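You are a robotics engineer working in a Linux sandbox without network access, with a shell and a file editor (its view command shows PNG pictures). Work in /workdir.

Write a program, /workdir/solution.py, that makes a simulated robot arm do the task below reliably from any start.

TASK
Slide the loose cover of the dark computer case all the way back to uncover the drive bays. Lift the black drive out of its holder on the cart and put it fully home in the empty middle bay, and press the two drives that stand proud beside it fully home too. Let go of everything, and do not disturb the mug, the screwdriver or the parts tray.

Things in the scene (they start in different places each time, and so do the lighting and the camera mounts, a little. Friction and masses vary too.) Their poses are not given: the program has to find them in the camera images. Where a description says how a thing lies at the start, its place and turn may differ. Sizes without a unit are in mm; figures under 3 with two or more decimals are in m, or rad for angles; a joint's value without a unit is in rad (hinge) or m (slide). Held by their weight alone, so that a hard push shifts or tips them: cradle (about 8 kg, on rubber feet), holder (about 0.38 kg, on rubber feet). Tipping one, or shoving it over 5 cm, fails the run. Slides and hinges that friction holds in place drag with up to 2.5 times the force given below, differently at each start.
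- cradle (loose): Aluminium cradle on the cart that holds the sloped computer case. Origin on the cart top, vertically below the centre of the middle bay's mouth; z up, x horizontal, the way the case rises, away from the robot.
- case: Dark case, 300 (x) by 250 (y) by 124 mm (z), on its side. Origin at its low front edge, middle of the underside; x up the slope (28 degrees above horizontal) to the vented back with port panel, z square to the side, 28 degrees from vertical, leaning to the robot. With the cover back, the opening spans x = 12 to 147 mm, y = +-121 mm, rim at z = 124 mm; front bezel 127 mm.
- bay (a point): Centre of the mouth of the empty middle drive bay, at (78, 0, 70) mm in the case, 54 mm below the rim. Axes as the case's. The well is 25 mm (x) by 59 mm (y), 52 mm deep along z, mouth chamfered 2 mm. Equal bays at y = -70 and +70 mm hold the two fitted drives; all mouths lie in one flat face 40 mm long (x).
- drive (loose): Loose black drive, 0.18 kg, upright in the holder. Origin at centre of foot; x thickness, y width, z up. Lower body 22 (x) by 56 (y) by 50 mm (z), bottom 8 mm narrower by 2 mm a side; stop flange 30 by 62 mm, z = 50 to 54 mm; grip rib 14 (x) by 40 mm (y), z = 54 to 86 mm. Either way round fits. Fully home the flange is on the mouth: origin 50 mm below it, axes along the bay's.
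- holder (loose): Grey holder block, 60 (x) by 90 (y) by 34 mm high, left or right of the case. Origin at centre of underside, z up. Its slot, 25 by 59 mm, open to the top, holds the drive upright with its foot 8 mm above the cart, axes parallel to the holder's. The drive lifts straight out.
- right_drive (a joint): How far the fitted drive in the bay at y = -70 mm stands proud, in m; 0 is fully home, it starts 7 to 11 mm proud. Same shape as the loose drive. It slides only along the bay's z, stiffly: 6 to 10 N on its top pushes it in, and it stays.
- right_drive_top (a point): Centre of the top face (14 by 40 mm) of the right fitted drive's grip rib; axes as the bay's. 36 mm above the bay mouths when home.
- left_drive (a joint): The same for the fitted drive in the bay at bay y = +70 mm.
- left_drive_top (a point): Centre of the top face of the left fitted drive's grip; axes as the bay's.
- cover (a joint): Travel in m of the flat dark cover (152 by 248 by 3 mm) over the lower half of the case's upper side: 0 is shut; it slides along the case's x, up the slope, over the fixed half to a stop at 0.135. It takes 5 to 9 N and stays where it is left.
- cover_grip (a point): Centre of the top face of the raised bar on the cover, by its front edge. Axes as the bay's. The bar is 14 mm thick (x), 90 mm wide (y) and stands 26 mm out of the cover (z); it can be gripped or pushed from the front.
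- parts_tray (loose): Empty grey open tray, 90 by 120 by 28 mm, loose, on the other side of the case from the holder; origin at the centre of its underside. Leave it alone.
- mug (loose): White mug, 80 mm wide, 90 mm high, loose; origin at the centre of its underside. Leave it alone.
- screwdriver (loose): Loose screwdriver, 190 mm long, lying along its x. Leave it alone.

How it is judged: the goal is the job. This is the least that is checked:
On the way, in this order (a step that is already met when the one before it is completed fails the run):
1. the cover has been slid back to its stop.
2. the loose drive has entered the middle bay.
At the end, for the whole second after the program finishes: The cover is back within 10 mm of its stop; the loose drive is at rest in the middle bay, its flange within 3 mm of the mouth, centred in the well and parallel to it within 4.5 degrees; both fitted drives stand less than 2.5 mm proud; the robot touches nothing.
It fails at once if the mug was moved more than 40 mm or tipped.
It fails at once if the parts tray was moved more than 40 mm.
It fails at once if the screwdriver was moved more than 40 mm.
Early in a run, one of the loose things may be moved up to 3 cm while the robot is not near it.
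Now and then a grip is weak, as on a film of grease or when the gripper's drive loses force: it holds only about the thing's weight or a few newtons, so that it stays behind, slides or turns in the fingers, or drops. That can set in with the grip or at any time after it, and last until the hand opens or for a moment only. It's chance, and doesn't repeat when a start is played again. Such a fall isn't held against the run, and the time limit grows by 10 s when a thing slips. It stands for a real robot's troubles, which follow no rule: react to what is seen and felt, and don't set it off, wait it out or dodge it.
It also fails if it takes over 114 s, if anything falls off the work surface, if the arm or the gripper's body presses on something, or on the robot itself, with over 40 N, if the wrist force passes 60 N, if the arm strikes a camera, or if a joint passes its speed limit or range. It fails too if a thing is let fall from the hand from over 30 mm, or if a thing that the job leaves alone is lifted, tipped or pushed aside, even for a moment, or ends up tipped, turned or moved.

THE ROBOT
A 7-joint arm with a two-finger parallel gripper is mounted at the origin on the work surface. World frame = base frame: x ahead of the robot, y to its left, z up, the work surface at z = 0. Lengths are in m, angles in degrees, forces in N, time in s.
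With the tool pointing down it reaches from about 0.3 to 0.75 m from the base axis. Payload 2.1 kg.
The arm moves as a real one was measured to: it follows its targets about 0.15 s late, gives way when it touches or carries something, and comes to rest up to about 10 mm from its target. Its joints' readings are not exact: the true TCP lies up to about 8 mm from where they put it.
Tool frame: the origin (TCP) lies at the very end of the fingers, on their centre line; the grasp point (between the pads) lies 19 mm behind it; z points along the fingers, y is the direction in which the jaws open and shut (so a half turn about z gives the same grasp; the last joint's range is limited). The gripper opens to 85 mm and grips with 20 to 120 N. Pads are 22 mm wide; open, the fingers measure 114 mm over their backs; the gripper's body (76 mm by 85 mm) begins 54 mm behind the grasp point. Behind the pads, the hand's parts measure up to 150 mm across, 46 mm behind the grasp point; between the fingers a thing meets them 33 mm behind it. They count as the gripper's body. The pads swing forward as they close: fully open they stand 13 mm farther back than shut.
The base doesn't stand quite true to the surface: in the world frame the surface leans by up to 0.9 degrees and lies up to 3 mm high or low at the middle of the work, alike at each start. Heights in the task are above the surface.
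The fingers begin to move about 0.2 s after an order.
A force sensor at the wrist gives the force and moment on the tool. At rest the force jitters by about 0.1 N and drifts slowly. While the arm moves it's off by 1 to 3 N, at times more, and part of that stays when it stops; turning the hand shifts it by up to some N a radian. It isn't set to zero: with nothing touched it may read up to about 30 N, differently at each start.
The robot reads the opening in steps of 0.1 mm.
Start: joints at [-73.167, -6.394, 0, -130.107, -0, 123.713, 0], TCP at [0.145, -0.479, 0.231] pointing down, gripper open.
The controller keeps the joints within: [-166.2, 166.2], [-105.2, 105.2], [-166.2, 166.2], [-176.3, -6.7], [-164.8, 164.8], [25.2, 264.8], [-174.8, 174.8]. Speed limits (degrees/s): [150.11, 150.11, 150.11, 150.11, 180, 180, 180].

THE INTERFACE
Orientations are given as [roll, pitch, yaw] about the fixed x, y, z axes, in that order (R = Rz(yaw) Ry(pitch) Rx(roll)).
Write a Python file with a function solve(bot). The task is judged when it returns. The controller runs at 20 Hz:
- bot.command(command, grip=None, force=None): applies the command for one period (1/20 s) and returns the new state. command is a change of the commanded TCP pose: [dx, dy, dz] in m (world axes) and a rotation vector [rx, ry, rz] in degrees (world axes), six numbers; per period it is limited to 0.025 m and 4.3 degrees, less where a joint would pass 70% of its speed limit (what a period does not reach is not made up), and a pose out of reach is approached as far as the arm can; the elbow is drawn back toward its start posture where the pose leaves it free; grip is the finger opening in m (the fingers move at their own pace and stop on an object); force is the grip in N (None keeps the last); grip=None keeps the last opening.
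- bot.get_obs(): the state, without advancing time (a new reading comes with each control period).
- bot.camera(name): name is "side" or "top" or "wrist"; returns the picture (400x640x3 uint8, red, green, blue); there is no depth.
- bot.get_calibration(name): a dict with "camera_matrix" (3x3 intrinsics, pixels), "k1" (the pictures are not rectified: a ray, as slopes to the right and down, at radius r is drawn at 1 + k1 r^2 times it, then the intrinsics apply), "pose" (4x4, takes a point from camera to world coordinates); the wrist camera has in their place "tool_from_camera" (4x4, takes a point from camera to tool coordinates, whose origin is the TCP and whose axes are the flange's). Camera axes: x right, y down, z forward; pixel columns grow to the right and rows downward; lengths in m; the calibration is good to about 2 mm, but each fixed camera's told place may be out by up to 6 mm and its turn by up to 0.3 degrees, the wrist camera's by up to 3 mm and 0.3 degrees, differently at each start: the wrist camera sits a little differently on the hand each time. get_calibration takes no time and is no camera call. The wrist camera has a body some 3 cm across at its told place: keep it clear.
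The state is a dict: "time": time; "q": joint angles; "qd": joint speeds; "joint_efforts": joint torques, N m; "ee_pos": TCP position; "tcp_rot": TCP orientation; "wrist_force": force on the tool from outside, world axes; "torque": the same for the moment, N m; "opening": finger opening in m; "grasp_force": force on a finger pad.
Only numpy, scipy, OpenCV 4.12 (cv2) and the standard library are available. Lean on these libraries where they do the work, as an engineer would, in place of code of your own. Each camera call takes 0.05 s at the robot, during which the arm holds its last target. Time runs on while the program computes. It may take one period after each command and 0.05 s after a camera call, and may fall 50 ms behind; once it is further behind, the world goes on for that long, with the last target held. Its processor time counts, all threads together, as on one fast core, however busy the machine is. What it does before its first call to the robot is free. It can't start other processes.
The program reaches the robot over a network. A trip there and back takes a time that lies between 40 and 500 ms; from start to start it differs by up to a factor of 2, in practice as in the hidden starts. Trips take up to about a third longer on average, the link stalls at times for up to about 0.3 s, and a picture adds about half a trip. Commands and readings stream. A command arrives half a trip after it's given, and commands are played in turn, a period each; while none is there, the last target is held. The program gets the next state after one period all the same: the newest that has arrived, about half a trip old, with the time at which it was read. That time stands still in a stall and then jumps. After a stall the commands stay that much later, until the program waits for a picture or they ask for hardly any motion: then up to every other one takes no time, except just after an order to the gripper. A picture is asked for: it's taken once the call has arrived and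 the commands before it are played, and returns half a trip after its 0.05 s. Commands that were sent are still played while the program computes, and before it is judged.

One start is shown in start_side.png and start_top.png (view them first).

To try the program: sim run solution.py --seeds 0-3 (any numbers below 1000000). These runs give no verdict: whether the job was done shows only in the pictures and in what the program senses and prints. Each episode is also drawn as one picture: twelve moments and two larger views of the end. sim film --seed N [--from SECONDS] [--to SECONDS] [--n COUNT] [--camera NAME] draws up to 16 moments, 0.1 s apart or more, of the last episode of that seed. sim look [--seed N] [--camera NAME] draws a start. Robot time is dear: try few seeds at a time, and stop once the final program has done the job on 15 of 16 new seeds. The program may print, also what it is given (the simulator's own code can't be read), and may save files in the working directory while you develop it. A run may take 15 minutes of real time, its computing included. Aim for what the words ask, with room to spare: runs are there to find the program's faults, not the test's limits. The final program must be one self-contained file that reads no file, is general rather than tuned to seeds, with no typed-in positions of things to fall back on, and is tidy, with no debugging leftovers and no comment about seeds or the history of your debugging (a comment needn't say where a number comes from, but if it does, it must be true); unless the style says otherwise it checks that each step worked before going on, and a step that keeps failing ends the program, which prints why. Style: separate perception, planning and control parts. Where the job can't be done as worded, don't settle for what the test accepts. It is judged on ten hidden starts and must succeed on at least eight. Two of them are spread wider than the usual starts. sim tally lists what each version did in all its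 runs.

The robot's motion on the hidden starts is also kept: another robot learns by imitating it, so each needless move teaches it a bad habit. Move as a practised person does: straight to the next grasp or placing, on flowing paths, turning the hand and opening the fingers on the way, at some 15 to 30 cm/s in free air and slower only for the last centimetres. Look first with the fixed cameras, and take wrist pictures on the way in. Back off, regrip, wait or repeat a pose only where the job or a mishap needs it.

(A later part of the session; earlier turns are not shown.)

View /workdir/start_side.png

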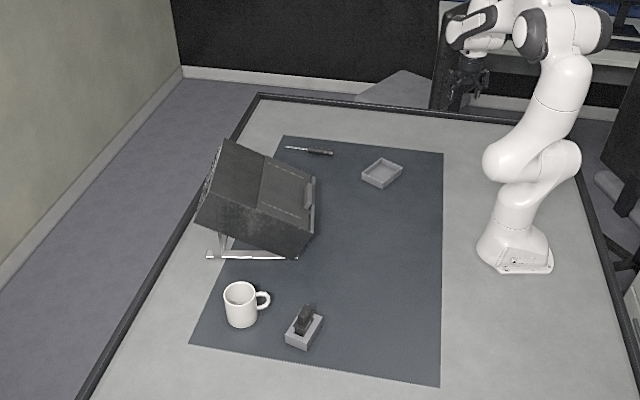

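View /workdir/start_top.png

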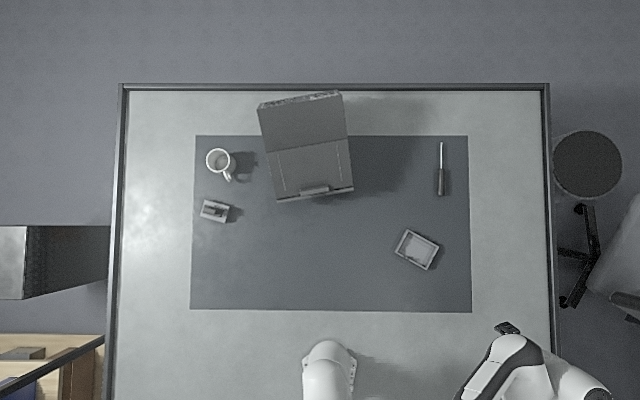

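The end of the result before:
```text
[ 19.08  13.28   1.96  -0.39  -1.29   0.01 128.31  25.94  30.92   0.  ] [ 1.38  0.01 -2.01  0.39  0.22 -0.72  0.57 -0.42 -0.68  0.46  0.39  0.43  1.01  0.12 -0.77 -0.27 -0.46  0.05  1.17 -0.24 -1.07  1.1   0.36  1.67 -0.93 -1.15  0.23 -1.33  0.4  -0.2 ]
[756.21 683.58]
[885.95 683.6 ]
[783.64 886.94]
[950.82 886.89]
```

```bash
cd /workdir; cat > p_head.py <<'E'
"""Open a computer case, seat its two proud drives and fit a third one.

The program has three parts and a task on top of them:
  perception  fits wire-frame models of the things to the edges in the pictures,
  planning    turns the things' poses into hand poses and smooth paths,
  control     streams the paths to the arm and handles contact.
Poses are 4x4 matrices in metres; the models' sizes are written in millimetres.
"""
import itertools
from collections import deque

import cv2
import numpy as np
from scipy.spatial.transform import Rotation

cv2.setNumThreads(1)

MM = 1e-3
PERIOD = 0.05
X, Y, Z = np.eye(3)


class StepFailed(Exception):
    """A step of the job did not work; the message says why."""


# =============================================================================
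# Geometry
# =============================================================================

def pose(position=(0, 0, 0), rotvec=(0, 0, 0)):
    matrix = np.eye(4)
    matrix[:3, :3] = cv2.Rodrigues(np.asarray(rotvec, float))[0]
    matrix[:3, 3] = position
    return matrix


def shift(x=0.0, y=0.0, z=0.0):
    """A translation given in millimetres."""
    return pose(np.array([x, y, z]) * MM)


def turn(axis, degrees):
    return pose(rotvec=axis * np.radians(degrees))


def inverse(matrix):
    return np.linalg.inv(matrix)


def transform(matrix, points):
    return points @ matrix[:3, :3].T + matrix[:3, 3]


def difference(a, b):
    """The move from pose b to pose a: translation and rotation vector, world axes."""
    rotvec = Rotation.from_matrix(a[:3, :3] @ b[:3, :3].T).as_rotvec()
    return np.r_[a[:3, 3] - b[:3, 3], rotvec]


def displaced(matrix, move):
    """The pose that lies `move` (as `difference` gives it) from `matrix`."""
    result = pose(rotvec=move[3:]) @ matrix
    result[:3, 3] = matrix[:3, 3] + move[:3]
    return result


def unit(vectors):
    return vectors / np.maximum(np.linalg.norm(vectors, axis=-1, keepdims=True), 1e-12)

E
cat > p_per.py <<'E'

# =============================================================================
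# Perception
# =============================================================================

class Model:
    """Edges to look for and boxes that hide them; parts may slide along joints."""

    def __init__(self, joint_axes=()):
        self.joint_axes = np.reshape(joint_axes, (-1, 3)).astype(float)
        self.edges = []
        self.solids = []

    def _slides(self, joint):
        slides = np.zeros_like(self.joint_axes)
        if joint is not None:
            slides[joint] = self.joint_axes[joint]
        return slides

    def line(self, start, end, joint=None):
        self.edges.append((np.array(start) * MM, np.array(end) * MM, self._slides(joint)))

    def outline(self, xs, ys, z, joint=None):
        for x in xs:
            self.line((x, ys[0], z), (x, ys[1], z), joint)
        for y in ys:
            self.line((xs[0], y, z), (xs[1], y, z), joint)

    def posts(self, xs, ys, zs, joint=None):
        for x, y in itertools.product(xs, ys):
            self.line((x, y, zs[0]), (x, y, zs[1]), joint)

    def solid(self, xs, ys, zs, joint=None):
        self.solids.append((np.array([xs, ys, zs]).T * MM, self._slides(joint)))

    def block(self, xs, ys, zs, joint=None):
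        """A solid with its upright edges and the outline of its top."""
        self.solid(xs, ys, zs, joint)
        self.posts(xs, ys, zs, joint)
        self.outline(xs, ys, zs[1], joint)

    def sample(self, spacing, joints):
        """Points along the edges, their directions and how the joints move them."""
        points, tangents, slides = [], [], []
        for start, end, slide in self.edges:
            count = max(1, round(np.linalg.norm(end - start) / spacing))
            shares = (np.arange(count)[:, None] + 0.5) / count
            points.append(start + shares * (end - start) + joints @ slide)
            tangents += [end - start] * count
            slides += [slide] * count
        return np.vstack(points), unit(np.array(tangents)), np.array(slides)

    def hides(self, eye, points, joints):
        """Which of the points lie behind a solid, seen from `eye` (model frame)."""
        if not self.solids:
            return np.zeros(len(points), bool)
        boxes = np.array([box + joints @ slide for box, slide in self.solids])
        boxes += np.array([[0.3], [-0.3]]) * MM
        crossings = (boxes - eye)[None] / (points - eye + 1e-12)[:, None, None]
        enter, leave = crossings.min(2).max(2), crossings.max(2).min(2)
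        return ((enter < leave) & (enter < 1) & (leave > 0)).any(1)


class Estimate:
    """A model's pose and joint values, and the share of its edges that the pictures confirm."""

    def __init__(self, model, placement, joints=None, support=0.0):
        self.model = model
        self.pose = placement
        self.joints = np.zeros(len(model.joint_axes)) if joints is None else np.array(joints, float)
        self.support = support

    def hides(self, eye, points):
        back = inverse(self.pose)
        return self.model.hides(transform(back, eye), transform(back, points), self.joints)


class View:
    """One picture, its camera, and the known things that stand in the line of sight."""

    def __init__(self, image, calibration, camera_pose, obstacles=()):
        self.matrix = np.asarray(calibration["camera_matrix"])
        self.k1 = float(calibration["k1"])
        self.pose = np.asarray(camera_pose)
        self.obstacles = list(obstacles)
        self.image = cv2.GaussianBlur(np.sqrt(image.astype(np.float32) + 8), (0, 0), 0.7)
        self.height, self.width = image.shape[:2]
        self._fields = {}

    def project(self, points):
        """Pixels of world points, and whether they are in the picture."""
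        local = (points - self.pose[:3, 3]) @ self.pose[:3, :3]
        depth = np.maximum(local[..., 2], 1e-3)
        u, v = local[..., 0] / depth, local[..., 1] / depth
        radius2 = u * u + v * v
        stretch = 1 + self.k1 * np.minimum(radius2, 2)
        u = u * stretch * self.matrix[0, 0] + self.matrix[0, 2]
        v = v * stretch * self.matrix[1, 1] + self.matrix[1, 2]
        inside = (u > 2) & (u < self.width - 3) & (v > 2) & (v < self.height - 3)
        return np.stack([u, v], -1), inside

    def pixel_size(self, point):
        return np.linalg.norm(point - self.pose[:3, 3]) / self.matrix[0, 0]

    def edge_field(self, blur):
        """Edge directions as double-angle vectors, of about unit length on any clear edge."""
        if not self._fields:
            gx = cv2.Sobel(self.image, -1, 1, 0, scale=1 / 8)
            gy = cv2.Sobel(self.image, -1, 0, 1, scale=1 / 8)
            channels = np.full((1, 3), 1 / 3)
            cos2 = cv2.transform(gx * gx - gy * gy, channels)
            sin2 = cv2.transform(2 * gx * gy, channels)
            strength = cv2.magnitude(cos2, sin2) + 0.08 ** 2
            self._fields[0] = cv2.merge([cos2 / strength, sin2 / strength])
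        if blur not in self._fields:
            self._fields[blur] = cv2.GaussianBlur(self._fields[0], (0, 0), blur)
        return self._fields[blur]

    def samples(self, estimate, spacing):
        """The model's visible edge points, about `spacing` pixels apart (model frame)."""
        step = spacing * self.pixel_size(estimate.pose[:3, 3])
        points, tangents, slides = estimate.model.sample(step, estimate.joints)
        world = transform(estimate.pose, points)
        seen = self.project(world)[1]
        for thing in [estimate] + self.obstacles:
            seen &= ~thing.hides(self.pose[:3, 3], world)
        return points[seen], tangents[seen], slides[seen]

    def edge_scores(self, points, tangents, blur):
        """How well the picture shows an edge of the given direction at each world point."""
        pixels, inside = self.project(points)
        along = self.project(points + MM * tangents)[0] - pixels
        du, dv = along[..., 0], along[..., 1]
        index = (pixels[..., 1] + 0.5).astype(int) * self.width + (pixels[..., 0] + 0.5).astype(int)
        field = self.edge_field(blur).reshape(-1, 2).take(index * inside, axis=0)
        agreement = field[..., 0] * (dv * dv - du * du) - field[..., 1] * 2 * du * dv
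        return inside * agreement / (du * du + dv * dv + 1e-12)

    def match_edges(self, pixels, along, reach):
        """Distance across each expected edge to the edge in the picture, and whether there is one."""
        across = along[:, ::-1] * (-1, 1)
        offsets = np.arange(-reach - 1, reach + 1.1, 0.5)
        strips = (pixels[:, None, None] + offsets[:, None, None] * across[:, None, None]
                  + np.arange(-3, 4, 1.5)[:, None] * along[:, None, None])
        grid = strips.reshape(len(pixels), -1, 2).astype(np.float32)
        colours = cv2.remap(self.image, grid, None, cv2.INTER_LINEAR, borderMode=cv2.BORDER_REPLICATE)
        profile = colours.reshape(*strips.shape[:3], 3).mean(2)
        slope = np.sqrt(((profile[:, 2:] - profile[:, :-2]) ** 2).mean(-1))
        left, middle, right = slope[:, :-2], slope[:, 1:-1], slope[:, 2:]
        offsets = offsets[2:-2]
        peaks = (middle >= left) & (middle > right) & (middle > 0.06)
        merit = peaks * np.sqrt(middle) * np.exp(-0.5 * (offsets / (0.7 * reach)) ** 2)
        best = np.arange(len(pixels)), merit.argmax(1)
        curvature = np.minimum(left[best] - 2 * middle[best] + right[best], -1e-6)
        return offsets[best[1]] + 0.25 * (left[best] - right[best]) / curvature, peaks[best]


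def grid(step, *reaches):
    """All combinations of offsets within +-reach on each axis."""
    axes = [step * np.arange(-round(reach / step), round(reach / step) + 1) for reach in reaches]
    return np.stack(np.meshgrid(*axes, indexing="ij"), -1).reshape(-1, len(reaches))


def search(views, guess, reach, step, turns, spacing, keep=1):
    """The best places for a model on a grid of horizontal shifts and turns about the vertical."""
    shifts = np.pad(grid(step, *reach), ((0, 0), (0, 1)))
    starts = [displaced(guess.pose, np.r_[0, 0, 0, 0, 0, np.radians(angle)]) for angle in turns]
    scores = np.zeros((len(starts), len(shifts)))
    for view in views:
        blur = round(0.5 * step / view.pixel_size(guess.pose[:3, 3]))
        points, tangents, _ = view.samples(guess, spacing)
        if len(points):
            for row, start in zip(scores, starts):
                world = transform(start, points) + shifts[:, None]
                row += view.edge_scores(world, tangents @ start[:3, :3].T, blur).mean(1) / len(views)
    found = []
    for _ in range(keep):
        i, j = np.unravel_index(scores.argmax(), scores.shape)
        found.append(Estimate(guess.model, pose(shifts[j]) @ starts[i], guess.joints, scores[i, j]))
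        scores[:, np.abs(shifts - shifts[j]).max(1) < 2.5 * step] = -1
    return found


def search_joint(views, guess, joint, values):
    """The estimate with one joint set to the value at which its edges fit best."""
    scores = np.zeros(len(values))
    for view in views:
        points, tangents, slides = view.samples(guess, 4)
        moving = slides[:, joint].any(1)
        moved = points[moving] + (values - guess.joints[joint])[:, None, None] * slides[moving, joint]
        scores += view.edge_scores(transform(guess.pose, moved),
                                   tangents[moving] @ guess.pose[:3, :3].T, 1).sum(1)
    joints = guess.joints.copy()
    joints[joint] = values[scores.argmax()]
    return Estimate(guess.model, guess.pose, joints, guess.support)


def refine(views, guess, doubt, reaches=(5, 3, 2, 2)):
    """Fit a model to the nearest edges by robust Gauss-Newton steps.

    `doubt` holds the guess's standard deviations: shift (mm) and turn (degrees) about
    the model's axes, then the joints (mm). `reaches` are the edge search ranges in pixels.
    """
    sigma = np.array(doubt, float) * MM
    sigma[3:6] = np.radians(doubt[3:6])
    state = np.zeros(len(sigma))
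    current = guess
    for reach in reaches:
        rows, gaps, expected = [], [], 0
        for view in views:
            points, tangents, slides = view.samples(current, 5)
            if not len(points):
                continue
            expected += len(points)
            motions = np.concatenate([np.broadcast_to(np.eye(3), (len(points), 3, 3)),
                                      np.cross(np.eye(3), points[:, None]), slides,
                                      tangents[:, None]], 1)
            pixels = view.project(transform(current.pose, points))[0]
            nudged = view.project(transform(current.pose, points[:, None] + 1e-4 * motions))[0]
            flow = (nudged - pixels[:, None]) / 1e-4
            along = unit(flow[:, -1])
            gap, found = view.match_edges(pixels, along, reach)
            rows.append(np.einsum("npk,nk->np", flow[:, :-1], along[:, ::-1] * (-1, 1))[found])
            gaps.append(gap[found])
        if expected < 10:
            return Estimate(guess.model, guess.pose, guess.joints)
        rows, gaps = np.vstack(rows) * sigma, np.concatenate(gaps)
        misfit = gaps
        for _ in range(5):
            weighted = rows.T / (1 + (misfit / (0.35 * reach)) ** 2) ** 2
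            step = np.linalg.solve(weighted @ rows + np.eye(len(state)), weighted @ gaps - state)
            misfit = gaps - rows @ step
        state += step
        change = state * sigma
        current = Estimate(guess.model, guess.pose @ pose(change[:3], change[3:6]),
                           guess.joints + change[6:], np.sum(np.abs(misfit) < 1) / expected)
    return current

E
cat > p_mod.py <<'E'

SLOPE = 28.0
CASE_HEIGHT = 18 * MM
COVER_TRAVEL = 135 * MM
COVER, RIGHT, LEFT = range(3)

def case_model():
    model = Model([X, Z, Z])
    model.solid((0, 300), (-125, 125), (0, 124))
    model.outline((0, 300), (-125, 125), 0)
    model.posts((0, 300), (-125, 125), (0, 124))
    model.line((300, -125, 124), (300, 125, 124))
    for y in (-125, 125):
        model.line((12, y, 124), (300, y, 124))
    model.outline((0, 12), (-125, 125), 127)
    model.solid((12, 164), (-124, 124), (125, 128), COVER)
    for x in (12, 164):
        model.line((x, -124, 128), (x, 124, 128), COVER)
    model.block((17, 31), (-45, 45), (128, 154), COVER)
    return model

def add_drive(model,y=0,z=0,joint=None):
    model.solid((-11,11),(y-28,y+28),(z+8,z+50),joint)
    model.posts((-11,11),(y-28,y+28),(z+8,z+50),joint)
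    model.block((-15,15),(y-31,y+31),(z+50,z+54),joint)
    model.block((-7,7),(y-20,y+20),(z+54,z+86),joint)

def holder_model():
    model=Model()
    model.block((-30,30),(-45,45),(0,34))
    model.outline((-30,30),(-45,45),1)
    add_drive(model,z=8)
    return model
CASE=case_model(); HOLDER=holder_model()

def find_case(views):
    guess=Estimate(CASE,pose((0.55,0,CASE_HEIGHT))@turn(Y,-SLOPE),(8*MM,0,0))
    rough=search(views[:1],guess,(0.16,0.26),0.012,np.arange(-32,33,4),16,keep=5)
    best=max((search(views,r,(0.012,0.012),0.004,np.arange(-3,3.1,1.5),8)[0] for r in rough),key=lambda e:e.support)
    best=search_joint(views,best,COVER,np.arange(0,40,2)*MM)
    return refine(views,best,(5,5,5,.5,.5,1,3,1,1),(3,2,2)),best.support

def find_holder(views,case):
    found=[]
    for side in(-1,1):
        guess=Estimate(HOLDER,pose((0.45,case.pose[1,3]+side*0.33,0)))
        rough=search(views[:1],guess,(0.2,0.2),0.008,np.arange(-45,46,15),7,keep=5)
        found+=[search(views,r,(0.009,0.009),0.003,np.arange(-10,11,5),4)[0] for r in rough]
    found.sort(key=lambda e:-e.support)
    return refine(views,found[0],(5,5,2,.3,.3,4),(2,2)),[round(f.support,2) for f in found[:4]]
E
cat > viz.py <<'E'
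import numpy as np, cv2
def draw(S,im,view,ests,scale=2,crop=None,gain=1.0,sp=4):
    im=np.clip(im[...,::-1].astype(float)*gain,0,255).astype(np.uint8)
    out=cv2.resize(im,None,fx=scale,fy=scale,interpolation=cv2.INTER_CUBIC)
    for e,c in zip(ests,[(0,255,0),(0,0,255),(255,255,0),(255,0,255)]):
        p,_,_=view.samples(e,sp)
        for u in view.project(S.transform(e.pose,p))[0]:
            cv2.circle(out,tuple(int(round(k)) for k in ((u+.5)*scale-.5)),1,c,-1)
    if crop: out=out[crop[1]*scale:crop[3]*scale,crop[0]*scale:crop[2]*scale]
    return out
def mont(ims,n):
    ims=list(ims)
    while len(ims)%n: ims.append(np.zeros_like(ims[0]))
    return np.vstack([np.hstack(ims[i:i+n]) for i in range(0,len(ims),n)])
E
cat p_head.py p_per.py p_mod.py > S.py; cat > t1.py <<'E'
import S,pickle,time,numpy as np,cv2
from viz import *
np.set_printoptions(precision=1,suppress=True,linewidth=200)
ims=[]
for i in range(14):
    d=pickle.load(open(f'data/s{i}.pkl','rb'))
    t=time.process_time()
    V=[S.View(d[c],d[c+'_cal'],d[c+'_cal']['pose']) for c in('top','side')]
    c,s=S.find_case(V); t1=time.process_time()
    for v in V: v.obstacles=[c]
    h,s2=S.find_holder(V,c); t2=time.process_time()
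    for v in V: v.obstacles=[]
    e=lambda T:S.Rotation.from_matrix(T[:3,:3]).as_euler('xyz',degrees=True)
    print(i,c.pose[:3,3]*1000,e(c.pose),c.joints[0].round(3),round(s,2),round(c.support,2),'|',h.pose[:3,3]*1000,e(h.pose)[2].round(),np.array(s2)*100,round(h.support,2),round(t1-t,2),round(t2-t1,2))
    ims.append(np.vstack([draw(S,d['top'],V[0],[c,h],1,(150,50,520,300)),draw(S,d['side'],V[1],[c,h],1,(130,90,500,380))]))
cv2.imwrite('z.png',mont(ims,5))
E
OPENBLAS_NUM_THREADS=1 python3 t1.py
```

View /workdir/z.png

```text
0 [513.2 -97.7  16.5] [ -0.4 -28.   -9.4] 0.007 0.54 0.78 | [ 402.3 -380.4   -0.3] 9.0 [66. 36. 25. 22.] 0.63 0.34 0.27
1 [560.2 135.6  18.4] [ -0.3 -28.1   9.3] 0.01 0.47 0.74 | [ 448.5 -222.5    0.5] -4.0 [51. 34. 32. 28.] 0.67 0.2 0.25
2 [572.4  75.5  20.1] [ -0.2 -28.1  -8.3] 0.013 0.66 0.89 | [ 461.2 -222.2   -0.9] -20.0 [62. 39. 34. 17.] 0.73 0.2 0.25
3 [553.1  82.7  26.6] [ -0.1 -28.1   1.8] 0.009 0.6 0.93 | [ 475.4 -231.6    2. ] -15.0 [59. 27. 27. 22.] 0.72 0.22 0.27
4 [548.8 -59.7  19.9] [ -0.1 -27.6  -8.2] 0.008 0.63 0.88 | [ 434.5 -376.3    0.6] -14.0 [60. 34. 28. 26.] 0.82 0.19 0.25
5 [479.1 -15.6  22.4] [  0.2 -28.   -4.3] 0.012 0.6 0.94 | [332.1 265.2  -1.1] -21.0 [60. 36. 26. 23.] 0.79 0.2 0.26
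6 [493.3 -27.8  24.6] [ -0.6 -28.5  -2.3] 0.008 0.55 0.85 | [405.5 297.   -0.7] -6.0 [55. 41. 32. 23.] 0.79 0.19 0.27
7 [482.3 -85.5  22.5] [  0.3 -27.9  -5.6] 0.008 0.58 0.91 | [ 381.1 -430.4    0.4] 12.0 [67. 23. 22. 20.] 0.78 0.2 0.26
8 [575.4 114.8  24.9] [ -0.5 -28.2   6.1] 0.004 0.49 0.82 | [492.1 387.5   1.1] -5.0 [58. 39. 36. 29.] 0.69 0.19 0.27
9 [588.6 -20.   14.6] [  0.2 -27.9   5.9] 0.007 0.61 0.79 | [468.2 325.9   0.1] 17.0 [53. 29. 27. 25.] 0.69 0.2 0.25
10 [ 501.2 -101.1   13.7] [ -0.8 -28.2  -6.8] 0.006 0.57 0.93 | [ 363.2 -373.7   -0.8] 13.0 [68. 37. 29. 25.] 0.8 0.19 0.27
11 [463.7 -97.1  20.4] [ -0.3 -28.3  -9.3] 0.003 0.44 0.67 | [346.5 226.5  -0.8] -17.0 [47. 30. 29. 23.] 0.65 0.2 0.25
12 [559.3 106.7  22.2] [ -0.1 -28.1  -6.3] 0.02 0.51 0.71 | [ 482.2 -225.1    0.5] -15.0 [45. 34. 32. 31.] 0.71 0.2 0.27
13 [573.9  88.7  23.2] [  0.2 -27.9  -4.8] 0.004 0.53 0.71 | [ 465.9 -234.2   -0.8] -20.0 [51. 30. 24. 23.] 0.68 0.2 0.28
```

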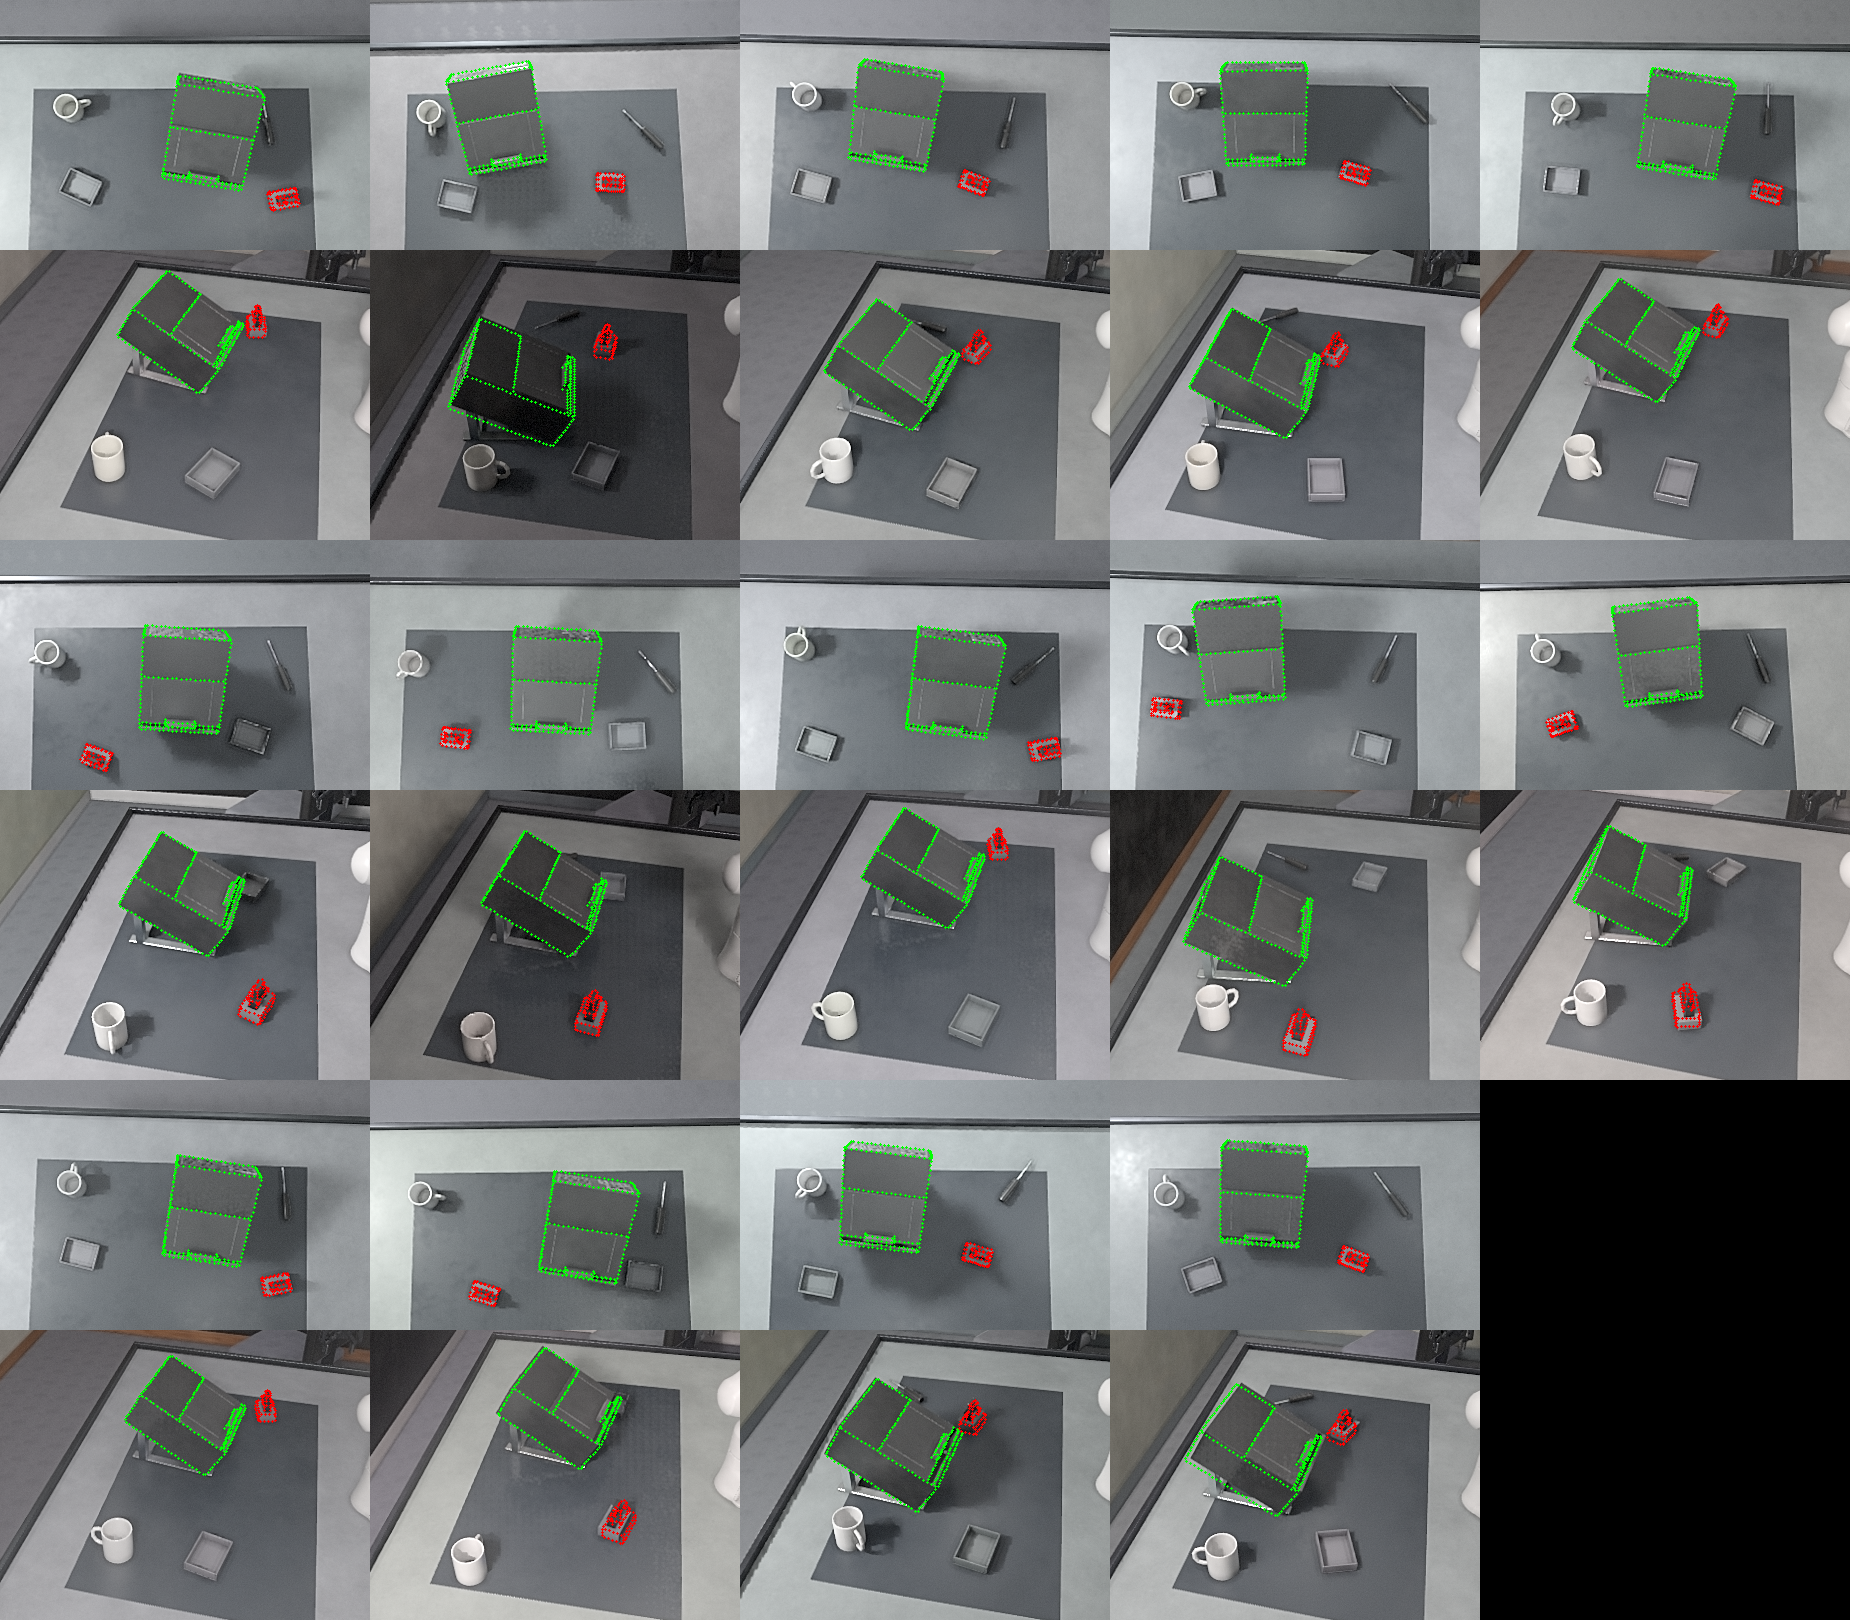

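```bash
cd /workdir; cat > kin.py <<'E'
import numpy as np, S
A=[0,0,0,.0825,-.0825,0,.088];D=[.333,0,.316,0,.384,0,0];AL=np.radians([0,-90,90,90,-90,90,90])
def frames(q):
    T=np.eye(4);F=[]
    for a,d,al,t in zip(A,D,AL,q):
        T=T@S.pose((a,0,0),(al,0,0))@S.pose((0,0,d),(0,0,t));F.append(T)
    return F
TOOL=0.107+0.156
def fk(q,L=None):
    F=frames(q);T=F[-1]@S.pose((0,0,L or TOOL))
    J=np.array([np.r_[np.cross(f[:3,2],T[:3,3]-f[:3,3]),f[:3,2]] for f in F]).T
    return T,J
Q0=np.radians([-73.167,-6.394,0,-130.107,0,123.713,0])
def ik(T,q,n=300):
    for i in range(n):
        M,J=fk(q);e=S.difference(T,M);e*=min(1,.03/np.linalg.norm(e+1e-12));Ji=np.linalg.pinv(J)
        q=q+Ji@e+(np.eye(7)-Ji@J)@(Q0-q)*.03
    return q
E
python3 - <<'E'
import kin,S,pickle,numpy as np
from S import *
np.set_printoptions(precision=1,suppress=True,linewidth=200)
log,pics,cal=pickle.load(open('data/ex1.pkl','rb'))
for p in pics:
    o=p[3];T,_=kin.fk(np.radians(o['q']),1e-9);print(transform(inverse(T),o['ee_pos'])*1000,end=' ')
kin.TOOL=transform(inverse(T),o['ee_pos'])[2];print(kin.TOOL)
print(np.degrees(kin.ik(pose((.5733,.0768,.018))@turn(Z,-8.67)@turn(Y,-28)@shift(-10,0,230)@turn(X,180),kin.Q0)))
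for x0,y0,yaw in[(.43,-.1,-12),(.43,0,0),(.46,-.1,-9),(.62,.15,12)]:
    C=pose((x0,y0,.021))@turn(Z,yaw)@turn(Y,-28)
    for n,p,t in[('view',(60,0,230),0),('view',(40,0,220),20),('push0',(0,0,137),0),('push0',(0,0,137),15),('push1',(141,0,137),15),('pre',(78,0,205),0),('pre',(78,0,160),0),('in',(78,0,80),0),('prs',(78,70,110),0)]:
        T=C@shift(*p)@turn(Y,t)@turn(X,180);print(x0,n,t,np.degrees(kin.ik(T,kin.Q0)))
E
python3 - <<'E'
import pickle,cv2,numpy as np
from viz import mont
ims=[cv2.resize(np.clip(pickle.load(open(f'data/s{i}.pkl','rb'))['wrist'][250:400,170:570,::-1]*1.5,0,255).astype('u1'),None,fx=2,fy=2,interpolation=cv2.INTER_CUBIC) for i in range(8)]
cv2.imwrite('z.png',mont(ims,2))
E
```

View /workdir/z.png

```text
[  0.   -0.  280.4] [ -0.   -0.  280.4] [ -0.   -0.  280.4] [ -0.   -0.  280.4] [ -0.   -0.  280.4] [  0.   -0.  280.4] [  0.   -0.  280.4] 0.28039999899999984
[ -18.1  -29.2   37.9 -161.2   14.6  162.2   15.7]
0.43 view 0 [ -20.4  -50.4    9.7 -172.8   15.5  150.1  -11.9]
0.43 view 20 [ -31.1  -37.9   17.9 -158.5   14.8  129.1  -12.7]
0.43 push0 0 [ -12.2  -29.9   -2.3 -181.8   -1.4  179.9   -1.1]
0.43 push0 15 [ -25.5  -27.4   16.  -169.3   16.6  155.   -12.7]
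0.43 push1 15 [ -39.2  -13.6   26.5 -144.4   10.8  144.8   -8.8]
0.43 pre 0 [ -20.5  -41.    10.2 -170.    16.   156.8  -12.3]
0.43 pre 0 [ -18.1  -29.2    8.2 -169.4   14.8  168.   -11.7]
0.43 in 0 [  -8.2   -7.7   -5.6 -165.    -1.6  185.4   -0.3]
0.43 prs 0 [ -22.8  -15.9   23.  -166.2    7.5  178.9    5.4]
0.43 view 0 [  -9.   -54.3   12.8 -174.3   18.7  147.8  -12.3]
0.43 view 20 [ -21.   -41.3   21.2 -160.    18.2  127.5  -14. ]
0.43 push0 0 [  -0.   -33.1   -0.4 -183.8   -1.2  178.7    0.7]
0.43 push0 15 [ -14.1  -30.4   19.1 -171.1   20.1  153.9  -13.5]
0.43 push1 15 [ -30.4  -16.4   30.9 -146.3   14.3  144.4  -10.3]
0.43 pre 0 [  -9.2  -44.3   13.2 -171.6   19.2  155.1  -12.8]
0.43 pre 0 [  -6.6  -32.    11.  -171.2   17.3  167.1  -11.7]
0.43 in 0 [  -0.4   -9.4   -0.8 -167.    -4.5  185.6    3.4]
0.43 prs 0 [ -10.   -17.9   24.6 -167.8    9.6  178.6    5.8]
0.46 view 0 [ -20.2  -42.2    9.3 -168.4   17.2  153.7  -16.4]
0.46 view 20 [ -32.6  -31.7   19.4 -154.    14.5  131.   -15.1]
0.46 push0 0 [  -7.7  -22.9   -7.2 -176.5   -1.2  181.6   -4.9]
0.46 push0 15 [ -28.2  -21.4   18.3 -164.3   17.1  156.   -16.2]
0.46 push1 15 [ -40.8   -8.4   28.7 -139.2    8.   144.6   -8.9]
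0.46 pre 0 [ -20.5  -33.7   10.3 -165.2   18.2  159.1  -17.1]
0.46 pre 0 [ -18.3  -22.9    9.  -164.1   18.8  169.   -17.7]
0.46 in 0 [ -26.1   -2.8   22.7 -156.3   46.1  182.3  -40.7]
0.46 prs 0 [ -24.2  -11.2   23.8 -161.7    8.7  179.1    0.6]
0.62 view 0 [ -23.8  -10.7   38.7 -140.7   14.   159.9   -8. ]
0.62 view 20 [ -29.7   -0.4   43.6 -124.9    0.   132.6    1.8]
0.62 push0 0 [ -21.3    5.    31.  -145.5  -26.6  177.5   23.2]
0.62 push0 15 [ -26.4    8.1   39.7 -133.9  -11.6  152.8   10.2]
0.62 push1 15 [ -14.6   22.4   31.3 -103.4  -16.7  134.9   11.9]
0.62 pre 0 [ -28.9   -3.6   43.  -136.7    3.9  162.    -0.8]
0.62 pre 0 [ -25.9    6.2   38.4 -133.9  -15.3  166.4   13.3]
0.62 in 0 [  -6.3   19.5   17.  -126.4  -29.5  172.1   24.6]
0.62 prs 0 [  -6.3   15.8   23.9 -126.9  -37.1  167.    37.6]
```

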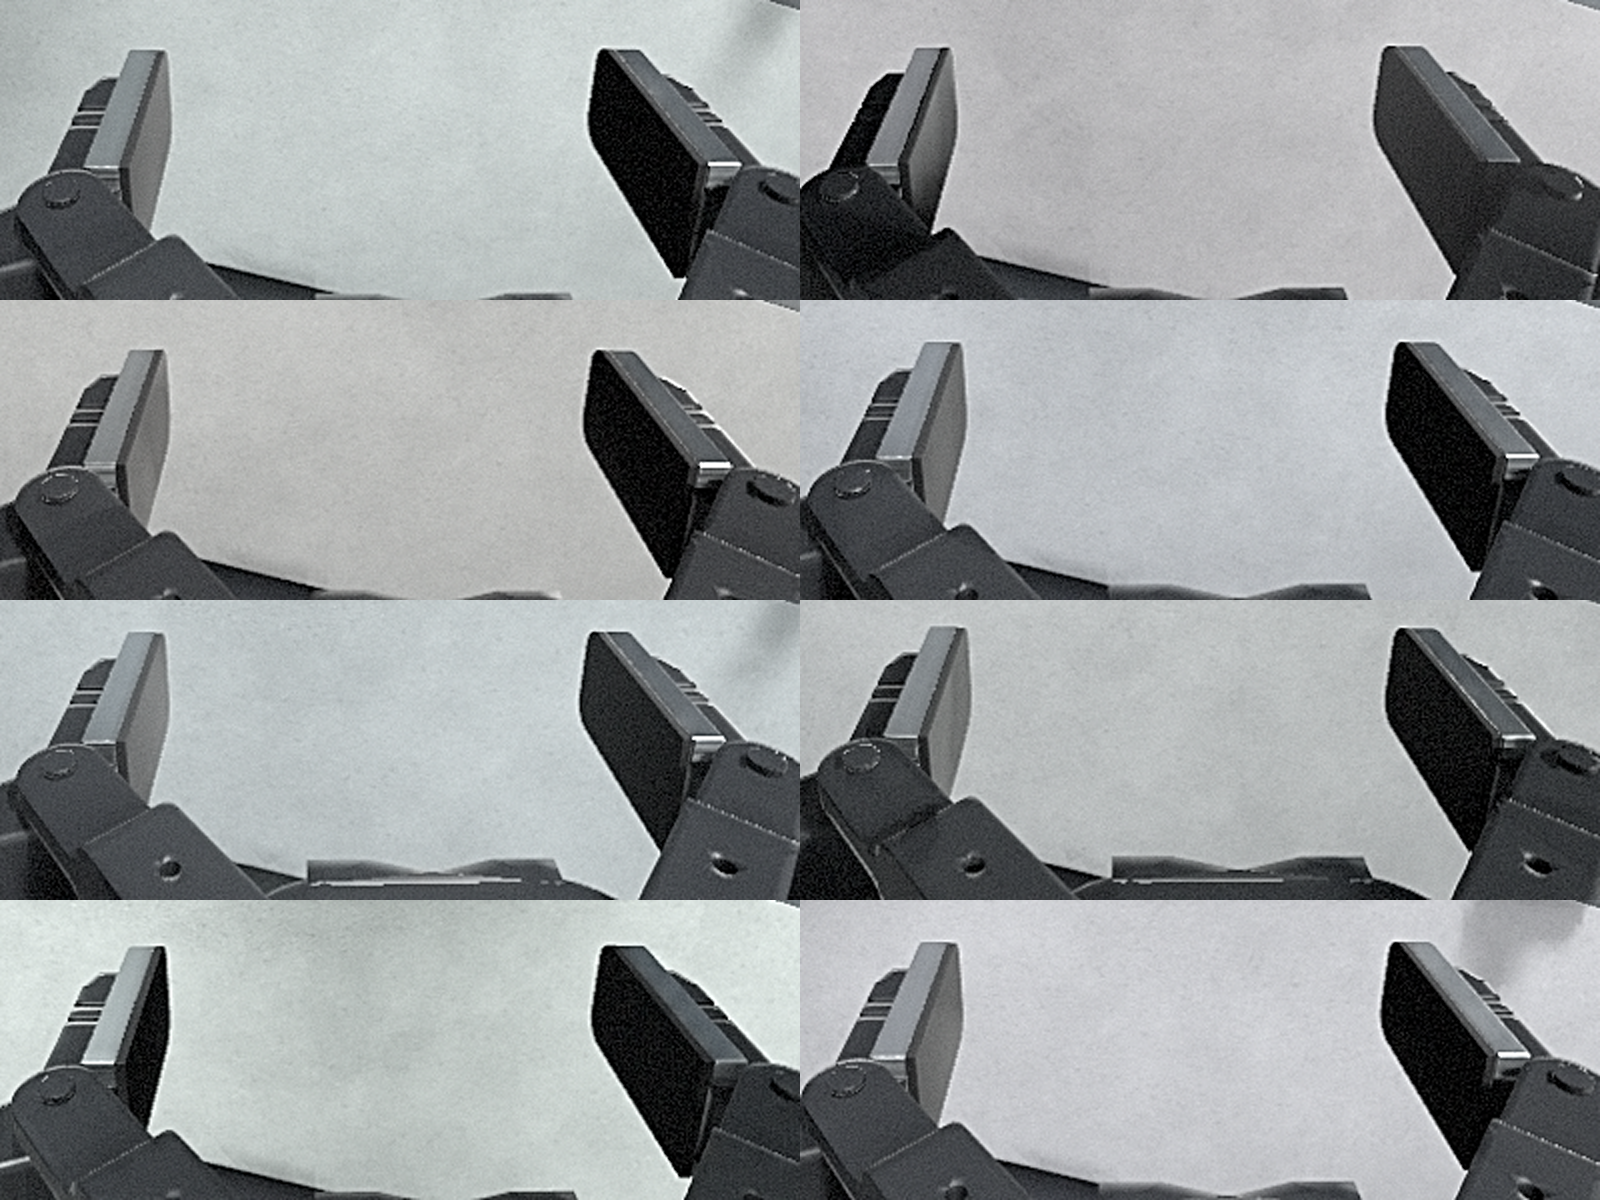

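```bash
cd /workdir; cat > t2.py <<'E'
import S,pickle,time,numpy as np,cv2
from S import *
from viz import *
np.set_printoptions(precision=1,suppress=True,linewidth=200)
def pads(o,zt,th=7.0):
    m=Model()
    for s in(-1,1):
        i,u=s*o/2,s*(o/2+th)
        m.line((-11,i,zt),(-11,u,zt)); m.line((-9,i,zt),(9,i,zt)); m.line((11,i,zt-3),(11,i,zt-30)); m.line((-11,u,zt),(-11,u,zt-10))
    return m
ims=[];R=[]
for i in range(14):
    d=pickle.load(open(f'data/s{i}.pkl','rb'))
    v=View(d['wrist'],d['wrist_cal'],d['wrist_cal']['tool_from_camera'])
    g=Estimate(pads(85.4,-13),np.eye(4))
    e=refine([v],g,(3,3,3,.2,.2,.2),(14,10,6,3,2,2))
    print(i,e.pose[:3,3]*1000,round(e.support,2));R.append(e.pose[:3,3]*1000)
    ims.append(draw(S,d['wrist'],v,[e],3,(200,260,540,400),1.4,2))
print(np.mean(R,0),np.std(R,0))
cv2.imwrite('z.png',mont(ims[:8],2))
E
python3 t2.py
```

View /workdir/z.png

```text
0 [ 0.7 -1.1 -1.9] 0.7
1 [ 0.3  2.  -1.5] 0.72
2 [ 1.6 -0.5 -0.9] 0.72
3 [-1.1 -0.2 -2.3] 0.78
4 [-1.3 -0.2  1.4] 0.76
5 [-2.8 -0.8  0.3] 0.76
6 [-0.1 -0.9 -3.4] 0.65
7 [-0.9  0.7 -1.8] 0.76
8 [ 0.   0.9 -1.8] 0.76
9 [-0.8 -1.3 -1.7] 0.74
10 [1.  1.8 0.3] 0.76
11 [ 1.6 -1.  -0.5] 0.76
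12 [-1.9  0.2 -2.8] 0.79
13 [-0.7 -1.6 -2.4] 0.74
[-0.3 -0.1 -1.4] [1.2 1.1 1.3]
```

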